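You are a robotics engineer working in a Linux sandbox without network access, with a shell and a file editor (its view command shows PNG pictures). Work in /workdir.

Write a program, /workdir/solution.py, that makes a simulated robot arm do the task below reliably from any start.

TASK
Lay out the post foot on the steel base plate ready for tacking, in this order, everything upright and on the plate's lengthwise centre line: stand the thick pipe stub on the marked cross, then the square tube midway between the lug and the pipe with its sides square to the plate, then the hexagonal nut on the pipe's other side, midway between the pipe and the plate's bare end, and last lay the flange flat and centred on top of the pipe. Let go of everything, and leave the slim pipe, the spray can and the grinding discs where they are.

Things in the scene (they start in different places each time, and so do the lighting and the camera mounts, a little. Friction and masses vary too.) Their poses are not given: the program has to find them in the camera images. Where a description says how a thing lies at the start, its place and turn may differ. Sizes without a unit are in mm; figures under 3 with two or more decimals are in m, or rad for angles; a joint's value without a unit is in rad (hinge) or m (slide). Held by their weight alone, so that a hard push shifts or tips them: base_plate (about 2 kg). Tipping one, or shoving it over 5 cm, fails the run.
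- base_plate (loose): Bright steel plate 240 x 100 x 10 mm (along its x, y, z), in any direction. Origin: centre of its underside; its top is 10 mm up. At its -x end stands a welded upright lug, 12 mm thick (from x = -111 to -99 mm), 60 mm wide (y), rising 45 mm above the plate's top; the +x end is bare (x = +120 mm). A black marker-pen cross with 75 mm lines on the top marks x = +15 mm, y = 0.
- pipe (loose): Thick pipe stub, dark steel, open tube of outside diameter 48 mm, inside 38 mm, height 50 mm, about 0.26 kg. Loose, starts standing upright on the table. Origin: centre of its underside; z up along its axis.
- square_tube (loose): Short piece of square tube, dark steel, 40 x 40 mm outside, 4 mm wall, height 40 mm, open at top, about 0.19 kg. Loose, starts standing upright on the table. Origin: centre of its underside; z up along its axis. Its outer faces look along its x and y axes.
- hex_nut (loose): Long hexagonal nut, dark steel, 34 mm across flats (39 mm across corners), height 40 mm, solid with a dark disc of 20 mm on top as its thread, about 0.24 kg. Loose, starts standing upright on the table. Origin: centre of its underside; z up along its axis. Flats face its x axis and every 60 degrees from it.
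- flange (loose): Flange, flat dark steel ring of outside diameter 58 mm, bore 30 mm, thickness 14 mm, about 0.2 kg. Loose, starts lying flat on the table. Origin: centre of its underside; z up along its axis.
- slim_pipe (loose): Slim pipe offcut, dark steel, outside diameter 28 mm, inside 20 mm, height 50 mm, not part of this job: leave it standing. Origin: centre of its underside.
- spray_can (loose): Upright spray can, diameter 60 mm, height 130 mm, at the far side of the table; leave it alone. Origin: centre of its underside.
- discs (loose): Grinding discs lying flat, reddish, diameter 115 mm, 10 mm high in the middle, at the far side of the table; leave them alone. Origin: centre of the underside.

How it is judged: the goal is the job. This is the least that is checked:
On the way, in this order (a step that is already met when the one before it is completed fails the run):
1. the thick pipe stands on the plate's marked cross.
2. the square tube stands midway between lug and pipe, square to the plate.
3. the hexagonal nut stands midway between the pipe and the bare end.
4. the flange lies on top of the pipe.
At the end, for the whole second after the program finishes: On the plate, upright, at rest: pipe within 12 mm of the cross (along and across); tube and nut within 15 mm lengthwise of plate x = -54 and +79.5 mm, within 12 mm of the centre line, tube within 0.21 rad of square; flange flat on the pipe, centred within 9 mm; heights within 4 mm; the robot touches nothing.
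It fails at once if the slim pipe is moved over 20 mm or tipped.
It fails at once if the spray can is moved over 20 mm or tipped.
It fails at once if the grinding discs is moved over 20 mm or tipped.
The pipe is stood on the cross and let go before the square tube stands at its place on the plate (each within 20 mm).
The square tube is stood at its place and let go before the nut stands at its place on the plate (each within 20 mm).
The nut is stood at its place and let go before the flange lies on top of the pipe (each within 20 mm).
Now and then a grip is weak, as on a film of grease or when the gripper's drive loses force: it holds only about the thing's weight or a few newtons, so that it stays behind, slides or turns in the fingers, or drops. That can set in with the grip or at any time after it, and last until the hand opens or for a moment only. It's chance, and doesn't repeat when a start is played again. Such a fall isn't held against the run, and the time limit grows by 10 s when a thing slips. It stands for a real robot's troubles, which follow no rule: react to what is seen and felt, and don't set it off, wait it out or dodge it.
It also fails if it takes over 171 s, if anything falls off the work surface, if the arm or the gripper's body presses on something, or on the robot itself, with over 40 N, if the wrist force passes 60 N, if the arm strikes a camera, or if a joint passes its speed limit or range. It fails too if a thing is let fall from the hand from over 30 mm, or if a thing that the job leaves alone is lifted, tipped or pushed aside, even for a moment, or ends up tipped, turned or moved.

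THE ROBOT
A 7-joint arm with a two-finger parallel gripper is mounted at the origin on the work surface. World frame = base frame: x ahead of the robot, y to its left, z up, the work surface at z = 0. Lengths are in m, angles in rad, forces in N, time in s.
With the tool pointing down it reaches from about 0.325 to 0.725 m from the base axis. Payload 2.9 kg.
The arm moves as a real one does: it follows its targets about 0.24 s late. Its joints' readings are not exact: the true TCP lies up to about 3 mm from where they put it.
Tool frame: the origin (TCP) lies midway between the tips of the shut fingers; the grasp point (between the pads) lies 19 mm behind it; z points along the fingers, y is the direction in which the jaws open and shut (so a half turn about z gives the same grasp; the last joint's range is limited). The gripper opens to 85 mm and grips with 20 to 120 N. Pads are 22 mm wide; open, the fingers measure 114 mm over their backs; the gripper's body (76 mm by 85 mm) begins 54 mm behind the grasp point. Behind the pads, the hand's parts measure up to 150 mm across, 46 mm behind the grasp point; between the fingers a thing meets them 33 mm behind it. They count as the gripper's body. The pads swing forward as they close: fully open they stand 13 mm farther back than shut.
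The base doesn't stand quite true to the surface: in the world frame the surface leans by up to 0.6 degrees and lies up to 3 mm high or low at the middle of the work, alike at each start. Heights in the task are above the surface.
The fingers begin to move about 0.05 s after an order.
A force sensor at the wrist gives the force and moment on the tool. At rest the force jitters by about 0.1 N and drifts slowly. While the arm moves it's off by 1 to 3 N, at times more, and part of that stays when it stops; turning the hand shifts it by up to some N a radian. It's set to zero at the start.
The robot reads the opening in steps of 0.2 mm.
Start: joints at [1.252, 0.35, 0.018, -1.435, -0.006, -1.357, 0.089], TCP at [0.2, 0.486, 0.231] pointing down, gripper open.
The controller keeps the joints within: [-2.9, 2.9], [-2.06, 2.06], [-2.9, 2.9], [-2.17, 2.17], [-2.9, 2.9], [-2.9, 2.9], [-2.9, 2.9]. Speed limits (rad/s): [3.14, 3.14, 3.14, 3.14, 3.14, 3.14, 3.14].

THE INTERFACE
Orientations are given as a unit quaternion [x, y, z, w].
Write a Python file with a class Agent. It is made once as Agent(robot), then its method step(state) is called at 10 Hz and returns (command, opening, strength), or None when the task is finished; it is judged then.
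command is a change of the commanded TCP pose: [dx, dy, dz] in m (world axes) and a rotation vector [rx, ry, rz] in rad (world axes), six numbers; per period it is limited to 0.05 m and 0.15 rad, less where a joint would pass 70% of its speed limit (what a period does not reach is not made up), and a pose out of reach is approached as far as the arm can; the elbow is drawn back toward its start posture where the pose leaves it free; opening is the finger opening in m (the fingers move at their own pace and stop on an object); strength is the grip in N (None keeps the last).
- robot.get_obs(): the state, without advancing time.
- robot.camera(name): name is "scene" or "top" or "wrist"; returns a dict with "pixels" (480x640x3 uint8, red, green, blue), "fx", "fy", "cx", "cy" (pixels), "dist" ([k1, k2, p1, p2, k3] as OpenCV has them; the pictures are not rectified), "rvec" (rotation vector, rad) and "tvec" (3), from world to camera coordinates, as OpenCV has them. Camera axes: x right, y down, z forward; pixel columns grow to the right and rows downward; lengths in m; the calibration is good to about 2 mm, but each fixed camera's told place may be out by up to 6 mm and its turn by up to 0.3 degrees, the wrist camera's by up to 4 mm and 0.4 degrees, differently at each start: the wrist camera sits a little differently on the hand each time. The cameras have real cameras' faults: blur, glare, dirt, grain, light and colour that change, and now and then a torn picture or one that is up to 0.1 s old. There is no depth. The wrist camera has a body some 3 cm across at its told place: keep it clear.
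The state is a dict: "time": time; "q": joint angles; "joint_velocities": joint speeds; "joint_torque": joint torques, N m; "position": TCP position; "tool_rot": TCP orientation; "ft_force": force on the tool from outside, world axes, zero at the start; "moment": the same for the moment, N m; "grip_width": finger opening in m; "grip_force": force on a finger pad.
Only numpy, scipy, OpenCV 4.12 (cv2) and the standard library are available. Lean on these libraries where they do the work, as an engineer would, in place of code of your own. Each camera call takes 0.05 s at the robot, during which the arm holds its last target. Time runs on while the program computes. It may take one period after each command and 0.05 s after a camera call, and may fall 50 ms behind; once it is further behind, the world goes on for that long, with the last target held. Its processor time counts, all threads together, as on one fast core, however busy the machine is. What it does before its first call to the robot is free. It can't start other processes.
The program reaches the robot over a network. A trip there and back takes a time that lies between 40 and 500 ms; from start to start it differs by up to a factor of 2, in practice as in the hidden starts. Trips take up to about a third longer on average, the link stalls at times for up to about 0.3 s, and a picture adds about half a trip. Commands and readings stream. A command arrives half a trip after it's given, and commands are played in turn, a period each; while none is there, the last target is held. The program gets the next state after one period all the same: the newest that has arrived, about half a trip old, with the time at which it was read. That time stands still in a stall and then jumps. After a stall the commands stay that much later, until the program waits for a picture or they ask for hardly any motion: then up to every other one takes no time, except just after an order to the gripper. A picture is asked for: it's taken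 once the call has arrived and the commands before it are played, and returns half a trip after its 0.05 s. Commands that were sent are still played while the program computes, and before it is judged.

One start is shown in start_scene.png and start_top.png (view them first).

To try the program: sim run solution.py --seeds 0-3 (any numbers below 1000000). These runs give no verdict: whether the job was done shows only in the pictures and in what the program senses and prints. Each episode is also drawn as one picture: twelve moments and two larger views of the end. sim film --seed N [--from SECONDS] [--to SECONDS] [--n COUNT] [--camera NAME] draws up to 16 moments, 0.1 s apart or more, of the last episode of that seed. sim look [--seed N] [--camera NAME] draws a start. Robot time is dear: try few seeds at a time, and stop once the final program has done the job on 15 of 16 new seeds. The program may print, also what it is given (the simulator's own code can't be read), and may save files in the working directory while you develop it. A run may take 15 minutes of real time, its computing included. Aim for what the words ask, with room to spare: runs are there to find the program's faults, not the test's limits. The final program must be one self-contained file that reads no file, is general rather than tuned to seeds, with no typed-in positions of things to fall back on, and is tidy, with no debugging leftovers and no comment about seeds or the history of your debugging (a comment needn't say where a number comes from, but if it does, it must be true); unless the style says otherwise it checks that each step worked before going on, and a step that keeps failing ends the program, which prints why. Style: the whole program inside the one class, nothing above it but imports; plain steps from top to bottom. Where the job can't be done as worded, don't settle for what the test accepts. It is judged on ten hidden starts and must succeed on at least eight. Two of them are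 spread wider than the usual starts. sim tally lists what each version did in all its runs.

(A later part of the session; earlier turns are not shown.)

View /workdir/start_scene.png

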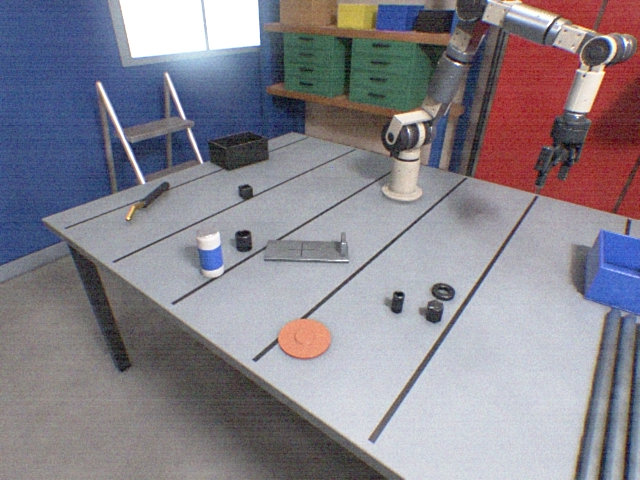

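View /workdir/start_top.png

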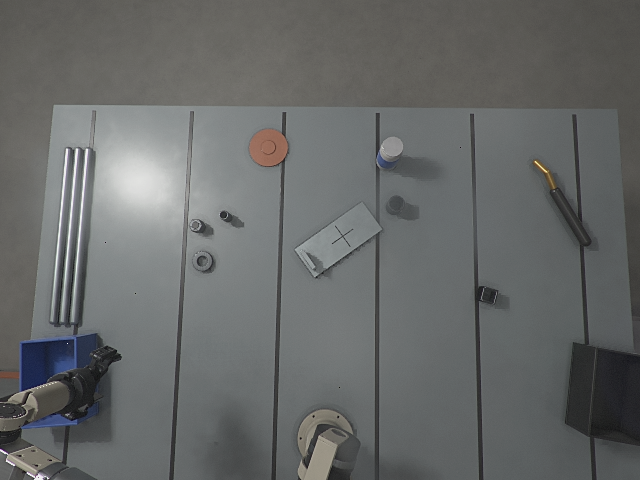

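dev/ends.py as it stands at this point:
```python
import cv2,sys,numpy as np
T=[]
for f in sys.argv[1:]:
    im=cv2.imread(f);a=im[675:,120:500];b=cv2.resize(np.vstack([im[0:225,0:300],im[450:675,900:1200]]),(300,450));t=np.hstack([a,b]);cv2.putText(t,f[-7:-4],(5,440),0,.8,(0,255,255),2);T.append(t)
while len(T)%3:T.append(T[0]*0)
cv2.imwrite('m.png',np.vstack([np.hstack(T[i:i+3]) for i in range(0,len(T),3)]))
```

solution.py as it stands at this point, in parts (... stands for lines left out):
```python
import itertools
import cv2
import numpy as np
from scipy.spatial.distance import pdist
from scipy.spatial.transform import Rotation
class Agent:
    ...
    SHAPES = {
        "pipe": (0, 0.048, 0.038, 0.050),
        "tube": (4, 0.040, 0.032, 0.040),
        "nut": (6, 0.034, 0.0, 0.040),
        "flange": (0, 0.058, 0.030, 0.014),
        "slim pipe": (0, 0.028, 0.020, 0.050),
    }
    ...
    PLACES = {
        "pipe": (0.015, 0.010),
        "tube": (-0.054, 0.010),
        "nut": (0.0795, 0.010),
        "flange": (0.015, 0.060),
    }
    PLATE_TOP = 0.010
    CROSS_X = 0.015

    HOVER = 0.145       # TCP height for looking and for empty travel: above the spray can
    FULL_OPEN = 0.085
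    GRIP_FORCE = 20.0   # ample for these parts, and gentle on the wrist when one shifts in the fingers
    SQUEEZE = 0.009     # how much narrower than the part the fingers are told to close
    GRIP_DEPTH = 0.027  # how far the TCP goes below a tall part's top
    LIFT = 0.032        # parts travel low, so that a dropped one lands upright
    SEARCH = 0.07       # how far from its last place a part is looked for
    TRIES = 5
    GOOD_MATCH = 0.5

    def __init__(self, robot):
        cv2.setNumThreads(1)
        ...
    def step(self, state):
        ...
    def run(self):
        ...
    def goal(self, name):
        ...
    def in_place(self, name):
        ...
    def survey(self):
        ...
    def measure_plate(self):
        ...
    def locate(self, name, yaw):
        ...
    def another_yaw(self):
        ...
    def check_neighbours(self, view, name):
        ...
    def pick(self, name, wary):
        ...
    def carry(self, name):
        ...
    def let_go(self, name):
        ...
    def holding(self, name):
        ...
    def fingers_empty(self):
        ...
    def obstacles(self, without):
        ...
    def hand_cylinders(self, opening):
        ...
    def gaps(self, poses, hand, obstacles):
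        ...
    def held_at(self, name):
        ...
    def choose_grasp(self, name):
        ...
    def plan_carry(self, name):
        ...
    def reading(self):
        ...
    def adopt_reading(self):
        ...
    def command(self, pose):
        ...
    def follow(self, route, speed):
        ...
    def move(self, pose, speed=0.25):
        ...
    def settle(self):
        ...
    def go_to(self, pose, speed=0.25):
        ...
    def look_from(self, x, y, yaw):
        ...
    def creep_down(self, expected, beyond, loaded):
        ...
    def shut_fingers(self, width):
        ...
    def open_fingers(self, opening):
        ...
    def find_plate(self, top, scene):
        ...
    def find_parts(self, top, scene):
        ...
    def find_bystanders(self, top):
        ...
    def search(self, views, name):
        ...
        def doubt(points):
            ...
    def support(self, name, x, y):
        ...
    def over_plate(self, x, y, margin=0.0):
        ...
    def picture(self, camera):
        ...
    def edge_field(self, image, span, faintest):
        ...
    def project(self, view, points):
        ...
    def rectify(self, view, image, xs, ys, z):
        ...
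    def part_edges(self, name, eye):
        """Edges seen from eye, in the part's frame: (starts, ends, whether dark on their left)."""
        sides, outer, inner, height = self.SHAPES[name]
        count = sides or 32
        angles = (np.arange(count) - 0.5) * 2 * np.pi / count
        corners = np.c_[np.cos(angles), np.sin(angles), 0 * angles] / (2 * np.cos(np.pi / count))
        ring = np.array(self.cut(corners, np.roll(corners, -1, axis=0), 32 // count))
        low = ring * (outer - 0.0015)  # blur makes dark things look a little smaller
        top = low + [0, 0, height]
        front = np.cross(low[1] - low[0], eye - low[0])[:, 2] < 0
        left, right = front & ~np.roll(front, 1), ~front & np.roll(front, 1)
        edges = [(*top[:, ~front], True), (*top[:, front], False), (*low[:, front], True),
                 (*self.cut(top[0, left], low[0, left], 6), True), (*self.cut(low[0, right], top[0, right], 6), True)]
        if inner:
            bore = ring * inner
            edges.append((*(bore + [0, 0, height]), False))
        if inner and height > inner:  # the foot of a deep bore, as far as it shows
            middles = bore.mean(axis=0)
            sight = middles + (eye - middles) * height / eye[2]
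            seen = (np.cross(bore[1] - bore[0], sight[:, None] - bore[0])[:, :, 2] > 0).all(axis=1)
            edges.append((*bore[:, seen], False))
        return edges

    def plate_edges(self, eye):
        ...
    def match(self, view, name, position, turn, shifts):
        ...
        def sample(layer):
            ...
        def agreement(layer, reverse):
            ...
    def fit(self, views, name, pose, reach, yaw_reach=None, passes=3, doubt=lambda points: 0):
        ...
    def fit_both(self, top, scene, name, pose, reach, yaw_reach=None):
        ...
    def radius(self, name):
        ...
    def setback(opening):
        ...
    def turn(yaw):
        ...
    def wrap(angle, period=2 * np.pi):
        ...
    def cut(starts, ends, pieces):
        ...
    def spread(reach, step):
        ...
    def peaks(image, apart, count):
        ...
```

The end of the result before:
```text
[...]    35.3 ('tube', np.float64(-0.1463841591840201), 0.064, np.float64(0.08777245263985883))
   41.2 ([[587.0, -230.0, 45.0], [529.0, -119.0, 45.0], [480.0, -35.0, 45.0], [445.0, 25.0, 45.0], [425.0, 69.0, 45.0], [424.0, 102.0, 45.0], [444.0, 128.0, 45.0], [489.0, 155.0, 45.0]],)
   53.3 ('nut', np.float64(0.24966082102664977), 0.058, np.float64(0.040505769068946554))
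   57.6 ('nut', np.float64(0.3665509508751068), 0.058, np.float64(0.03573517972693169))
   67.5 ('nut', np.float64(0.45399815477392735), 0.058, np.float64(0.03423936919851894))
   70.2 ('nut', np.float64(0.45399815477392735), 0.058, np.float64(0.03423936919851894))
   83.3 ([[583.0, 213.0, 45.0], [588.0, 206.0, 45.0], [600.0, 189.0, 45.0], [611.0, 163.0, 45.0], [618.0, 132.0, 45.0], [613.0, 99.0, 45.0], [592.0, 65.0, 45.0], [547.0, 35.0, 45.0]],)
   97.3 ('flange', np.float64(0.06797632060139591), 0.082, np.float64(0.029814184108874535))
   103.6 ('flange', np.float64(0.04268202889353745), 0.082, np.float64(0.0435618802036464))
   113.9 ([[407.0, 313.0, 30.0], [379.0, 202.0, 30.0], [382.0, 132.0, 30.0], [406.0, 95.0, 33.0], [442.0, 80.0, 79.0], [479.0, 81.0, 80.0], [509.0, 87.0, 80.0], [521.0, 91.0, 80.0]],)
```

```bash
cd /workdir; md5sum solution.py; sim run solution.py --seeds 400-407 | tee dev/final3.txt; python3 dev/ends.py $(grep -o '/workdir/pics/film.*png' dev/final3.txt)
```

View /workdir/m.png

```text
b2b00019b1dd91a2c77a7c19c4eeb5d5  solution.py
seed 400: ran (94.64 s, 2.21 s of it while the program computed)
  peaks (forces smoothed over 0.04 s; joint_speed as a share of its limit): {'wrist_N': 16.16, 'joint_speed': 0.3}
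  printed:
    The pipe is seen 1.6 mm from its place.
    The tube is seen 1.0 mm from its place.
    The nut is seen 1.0 mm from its place.
    The flange is seen 1.8 mm from its place.
    Done: the post foot is laid out.
seed 401: ran (96.07 s, 2.3 s of it while the program computed)
  peaks (forces smoothed over 0.04 s; joint_speed as a share of its limit): {'wrist_N': 9.12, 'joint_speed': 0.27}
  printed:
    The pipe is seen 1.6 mm from its place.
    The tube is seen 0.5 mm from its place.
    The nut is seen 3.0 mm from its place.
    The flange is seen 2.0 mm from its place.
    Done: the post foot is laid out.
seed 402: ran (145.23 s, 4.04 s of it while the program computed)
  peaks (forces smoothed over 0.04 s; joint_speed as a share of its limit): {'wrist_N': 8.72, 'joint_speed': 0.92}
  printed:
    The pipe stayed behind.
    The tube stayed behind.
    The pipe is seen 1.8 mm from its place.
    The tube is seen 1.4 mm from its place.
    The nut is seen 2.1 mm from its place.
    The flange is seen 1.6 mm from its place.
    Done: the post foot is laid out.
seed 403: ran (88.5 s, 1.73 s of it while the program computed)
  peaks (forces smoothed over 0.04 s; joint_speed as a share of its limit): {'wrist_N': 10.53, 'joint_speed': 0.3}
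  printed:
    The pipe is seen 0.7 mm from its place.
    The tube is seen 0.0 mm from its place.
    The nut is seen 1.8 mm from its place.
    The flange is seen 1.6 mm from its place.
    Done: the post foot is laid out.
seed 404: ran (99.72 s, 2.53 s of it while the program computed)
  peaks (forces smoothed over 0.04 s; joint_speed as a share of its limit): {'wrist_N': 15.68, 'joint_speed': 0.28}
  printed:
    The pipe is seen 2.1 mm from its place.
    The tube is seen 2.5 mm from its place.
    The nut is seen 1.8 mm from its place.
    The flange is seen 1.8 mm from its place.
    Done: the post foot is laid out.
seed 405: ran (91.12 s, 2.38 s of it while the program computed)
  peaks (forces smoothed over 0.04 s; joint_speed as a share of its limit): {'wrist_N': 11.75, 'joint_speed': 0.28}
  printed:
    The pipe is seen 1.0 mm from its place.
    The tube is seen 1.0 mm from its place.
    The nut is seen 1.6 mm from its place.
    The flange is seen 1.1 mm from its place.
    Done: the post foot is laid out.
seed 406: ran (93.09 s, 2.04 s of it while the program computed)
  peaks (forces smoothed over 0.04 s; joint_speed as a share of its limit): {'wrist_N': 13.6, 'joint_speed': 0.42}
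  printed:
    The pipe is seen 1.4 mm from its place.
    The tube is seen 1.5 mm from its place.
    The nut is seen 1.8 mm from its place.
    The flange is seen 1.6 mm from its place.
    Done: the post foot is laid out.
seed 407: ran (107.87 s, 1.72 s of it while the program computed)
  peaks (forces smoothed over 0.04 s; joint_speed as a share of its limit): {'wrist_N': 12.61, 'joint_speed': 0.86}
  printed:
    The flange stayed behind.
    The pipe is seen 2.2 mm from its place.
    The tube is seen 0.5 mm from its place.
    The nut is seen 0.7 mm from its place.
    The flange is seen 1.1 mm from its place.
    Done: the post foot is laid out.
seed 400 drawn, picture: /workdir/pics/film_90_400.png
seed 401 drawn, picture: /workdir/pics/film_90_401.png
seed 402 drawn, picture: /workdir/pics/film_90_402.png
seed 403 drawn, picture: /workdir/pics/film_90_403.png
seed 404 drawn, picture: /workdir/pics/film_90_404.png
seed 405 drawn, picture: /workdir/pics/film_90_405.png
seed 406 drawn, picture: /workdir/pics/film_90_406.png
seed 407 drawn, picture: /workdir/pics/film_90_407.png
8 run
```

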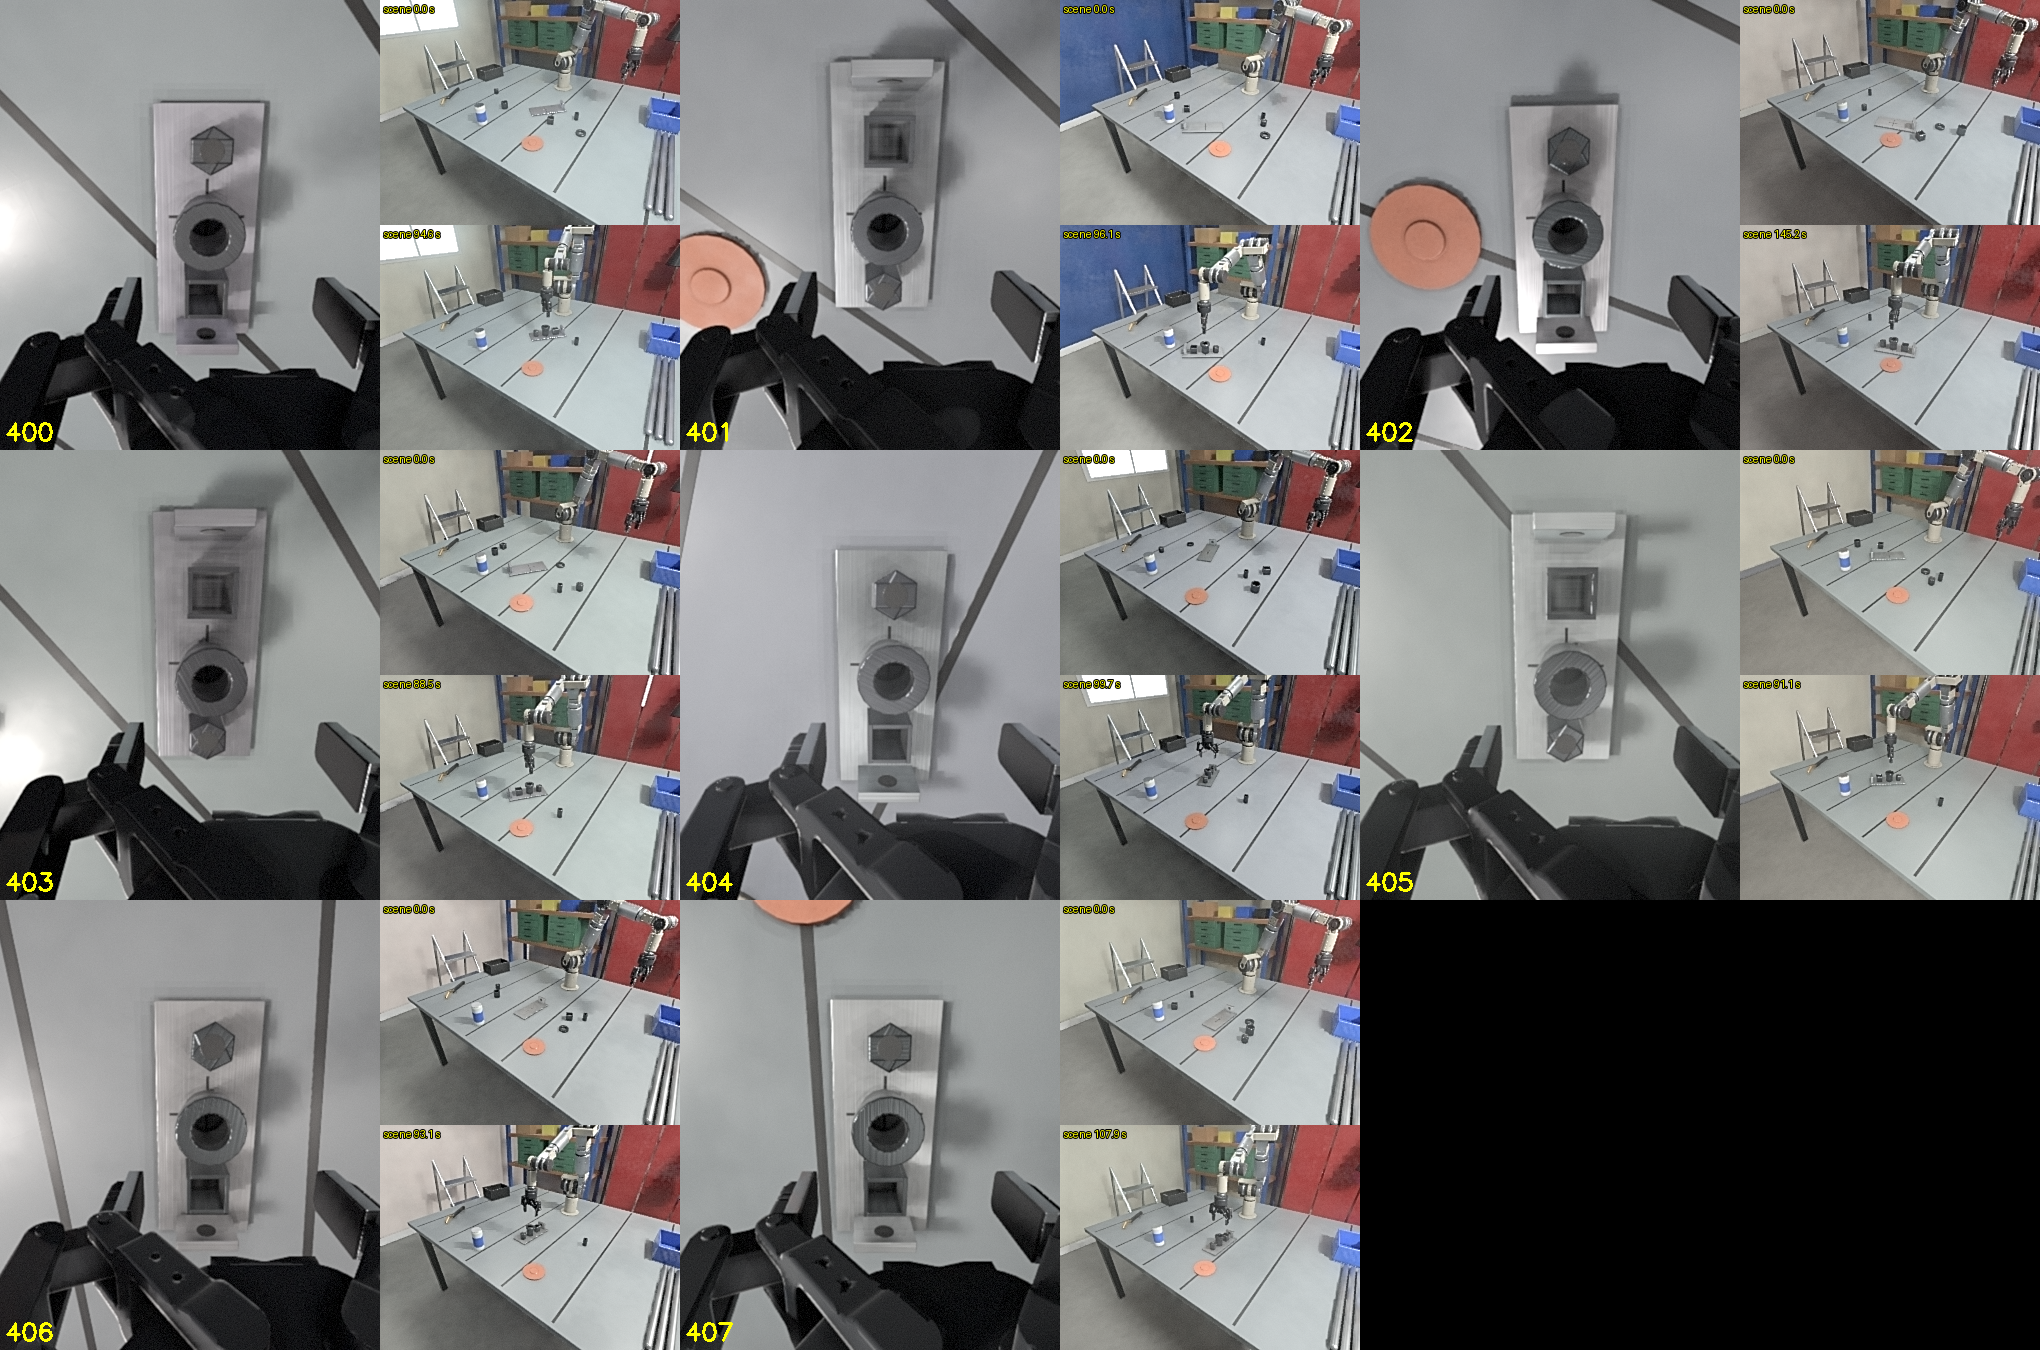

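```bash
cd /workdir; cp solution.py dev/before.py; python3 - <<'E'
import ast
s=open('solution.py').read()
def rep(a,b):
    global s
    assert s.count(a)==1,(a,s.count(a)); s=s.replace(a,b)
rep("# ample for these parts, and gentle on the wrist when one shifts in the fingers","# ample for parts that weigh under 3 N")
rep("so that a dropped one lands upright","so that a dropped one is likely to land upright")
rep("# blur makes dark things look a little smaller","# the outline matches best a little undersized")
open('solution.py','w').write(s)
print('same code:',ast.dump(ast.parse(s))==ast.dump(ast.parse(open('dev/before.py').read())))
E
grep -nE "note\(|open\(|pickle|seed" solution.py; sim run solution.py --seeds 408-415 | tee dev/final4.txt; python3 dev/ends.py $(grep -o '/workdir/pics/film.*png' dev/final4.txt); sim tally | tail -30
```

View /workdir/m.png

```text
same code: True
seed 408: ran (98.13 s, 2.1 s of it while the program computed)
  peaks (forces smoothed over 0.04 s; joint_speed as a share of its limit): {'wrist_N': 14.75, 'joint_speed': 0.4}
  printed:
    The pipe is seen 0.7 mm from its place.
    The tube is seen 2.5 mm from its place.
    The nut is seen 2.7 mm from its place.
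    The flange is seen 1.6 mm from its place.
    Done: the post foot is laid out.
seed 409: ran (94.02 s, 2.09 s of it while the program computed)
  peaks (forces smoothed over 0.04 s; joint_speed as a share of its limit): {'wrist_N': 18.32, 'joint_speed': 0.28}
  printed:
    The pipe is seen 2.1 mm from its place.
    The tube is seen 1.5 mm from its place.
    The nut is seen 0.5 mm from its place.
    The flange is seen 2.1 mm from its place.
    Done: the post foot is laid out.
seed 410: ran (133.82 s, 2.34 s of it while the program computed)
  peaks (forces smoothed over 0.04 s; joint_speed as a share of its limit): {'wrist_N': 16.7, 'joint_speed': 0.83}
  printed:
    The pipe stayed behind.
    The pipe stayed behind.
    The pipe is seen 2.5 mm from its place.
    The tube is seen 1.6 mm from its place.
    The nut is seen 0.5 mm from its place.
    The flange is seen 2.1 mm from its place.
    Done: the post foot is laid out.
seed 411: ran (114.02 s, 3.13 s of it while the program computed)
  peaks (forces smoothed over 0.04 s; joint_speed as a share of its limit): {'wrist_N': 10.8, 'joint_speed': 0.31}
  printed:
    The pipe stayed behind.
    The pipe is seen 1.1 mm from its place.
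    The tube is seen 1.1 mm from its place.
    The nut is seen 0.5 mm from its place.
    The flange is seen 0.5 mm from its place.
    Done: the post foot is laid out.
seed 412: ran (98.82 s, 1.99 s of it while the program computed)
  peaks (forces smoothed over 0.04 s; joint_speed as a share of its limit): {'wrist_N': 9.13, 'joint_speed': 0.27}
  printed:
    The pipe is seen 1.0 mm from its place.
    The tube is seen 1.6 mm from its place.
    The nut is seen 2.1 mm from its place.
    The flange is seen 1.4 mm from its place.
    Done: the post foot is laid out.
seed 413: ran (89.93 s, 1.95 s of it while the program computed)
  peaks (forces smoothed over 0.04 s; joint_speed as a share of its limit): {'wrist_N': 13.03, 'joint_speed': 0.64}
  printed:
    The pipe is seen 1.8 mm from its place.
    The tube is seen 1.6 mm from its place.
    The nut is seen 4.0 mm from its place.
    The flange is seen 1.1 mm from its place.
    Done: the post foot is laid out.
seed 414: ran (94.14 s, 2.18 s of it while the program computed)
  peaks (forces smoothed over 0.04 s; joint_speed as a share of its limit): {'wrist_N': 11.28, 'joint_speed': 0.27}
  printed:
    The pipe is seen 3.2 mm from its place.
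    The tube is seen 0.0 mm from its place.
    The nut is seen 0.7 mm from its place.
    The flange is seen 1.8 mm from its place.
    Done: the post foot is laid out.
seed 415: ran (97.82 s, 2.23 s of it while the program computed)
  peaks (forces smoothed over 0.04 s; joint_speed as a share of its limit): {'wrist_N': 13.43, 'joint_speed': 0.6}
  printed:
    The pipe is seen 2.1 mm from its place.
    The tube is seen 0.7 mm from its place.
    The nut is seen 1.4 mm from its place.
    The flange is seen 1.1 mm from its place.
    Done: the post foot is laid out.
seed 408 drawn, picture: /workdir/pics/film_98_408.png
seed 409 drawn, picture: /workdir/pics/film_98_409.png
seed 410 drawn, picture: /workdir/pics/film_98_410.png
seed 411 drawn, picture: /workdir/pics/film_98_411.png
seed 412 drawn, picture: /workdir/pics/film_98_412.png
seed 413 drawn, picture: /workdir/pics/film_98_413.png
seed 414 drawn, picture: /workdir/pics/film_98_414.png
seed 415 drawn, picture: /workdir/pics/film_98_415.png
8 run
versions 1-4: 19 runs
version 5, dev/logged.py: 3 runs, on seeds 9-11; peak wrist force 21 N, highest fall 19 mm, largest shift of a thing to be left alone 0 mm
version 6, dev/logged.py: 3 runs, on seeds 12-14; peak wrist force 14 N, highest fall 43 mm, largest shift of a thing to be left alone 0 mm
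version 7, solution.py: 8 runs, on seeds 100-107; peak wrist force 16 N, highest fall 0 mm, largest shift of a thing to be left alone 0 mm
version 8, dev/logged.py: 2 runs, on seeds 101,103; peak wrist force 17 N, highest fall 0 mm, largest shift of a thing to be left alone 0 mm
version 9, dev/grip0.py: 1 runs, on seeds 101; peak wrist force 13 N, highest fall 0 mm, largest shift of a thing to be left alone 0 mm
version 10, dev/grip1.py: 1 runs, on seeds 101; peak wrist force 17 N, highest fall 0 mm, largest shift of a thing to be left alone 0 mm
version 11, solution.py: 8 runs, on seeds 200-207; peak wrist force 16 N, highest fall 6 mm, largest shift of a thing to be left alone 0 mm
version 12, dev/probe3.py: 31 runs, on seeds 203,300-329; peak wrist force 0 N, highest fall 0 mm, largest shift of a thing to be left alone 0 mm
version 13, dev/logged.py: 4 runs, on seeds 203,307,327,329; peak wrist force 14 N, highest fall 0 mm, largest shift of a thing to be left alone 0 mm
version 14, dev/logged.py: 2 runs, on seeds 206,327; peak wrist force 11 N, highest fall 0 mm, largest shift of a thing to be left alone 0 mm
version 15, solution.py: 8 runs, on seeds 400-407; peak wrist force 16 N, highest fall 0 mm, largest shift of a thing to be left alone 0 mm
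version 16, solution.py as it stands: 8 runs, on seeds 408-415; peak wrist force 18 N, highest fall 0 mm, largest shift of a thing to be left alone 0 mm
```

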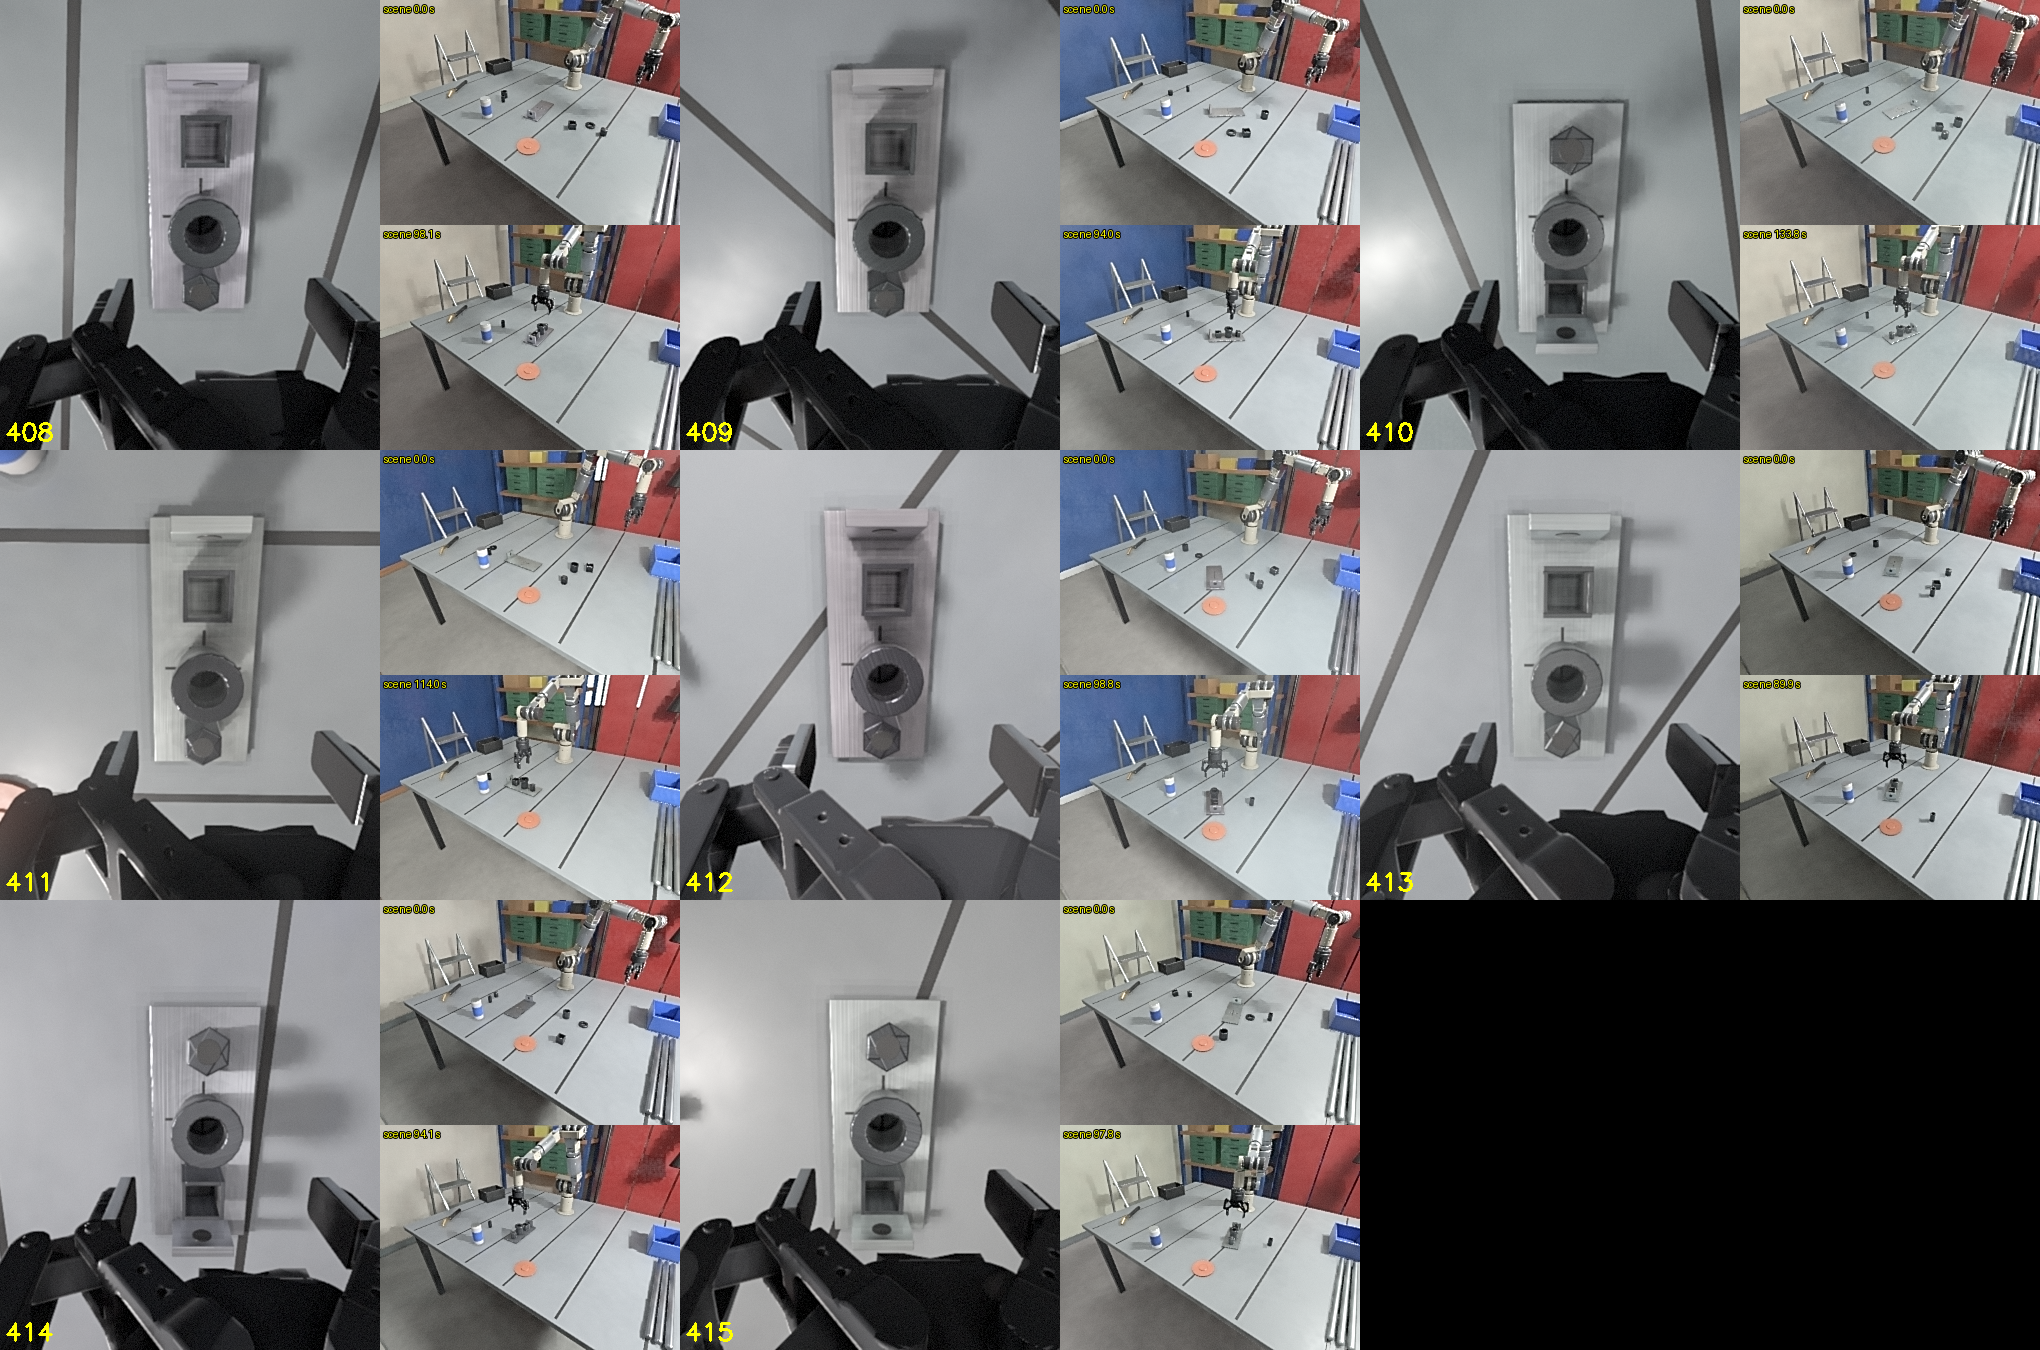

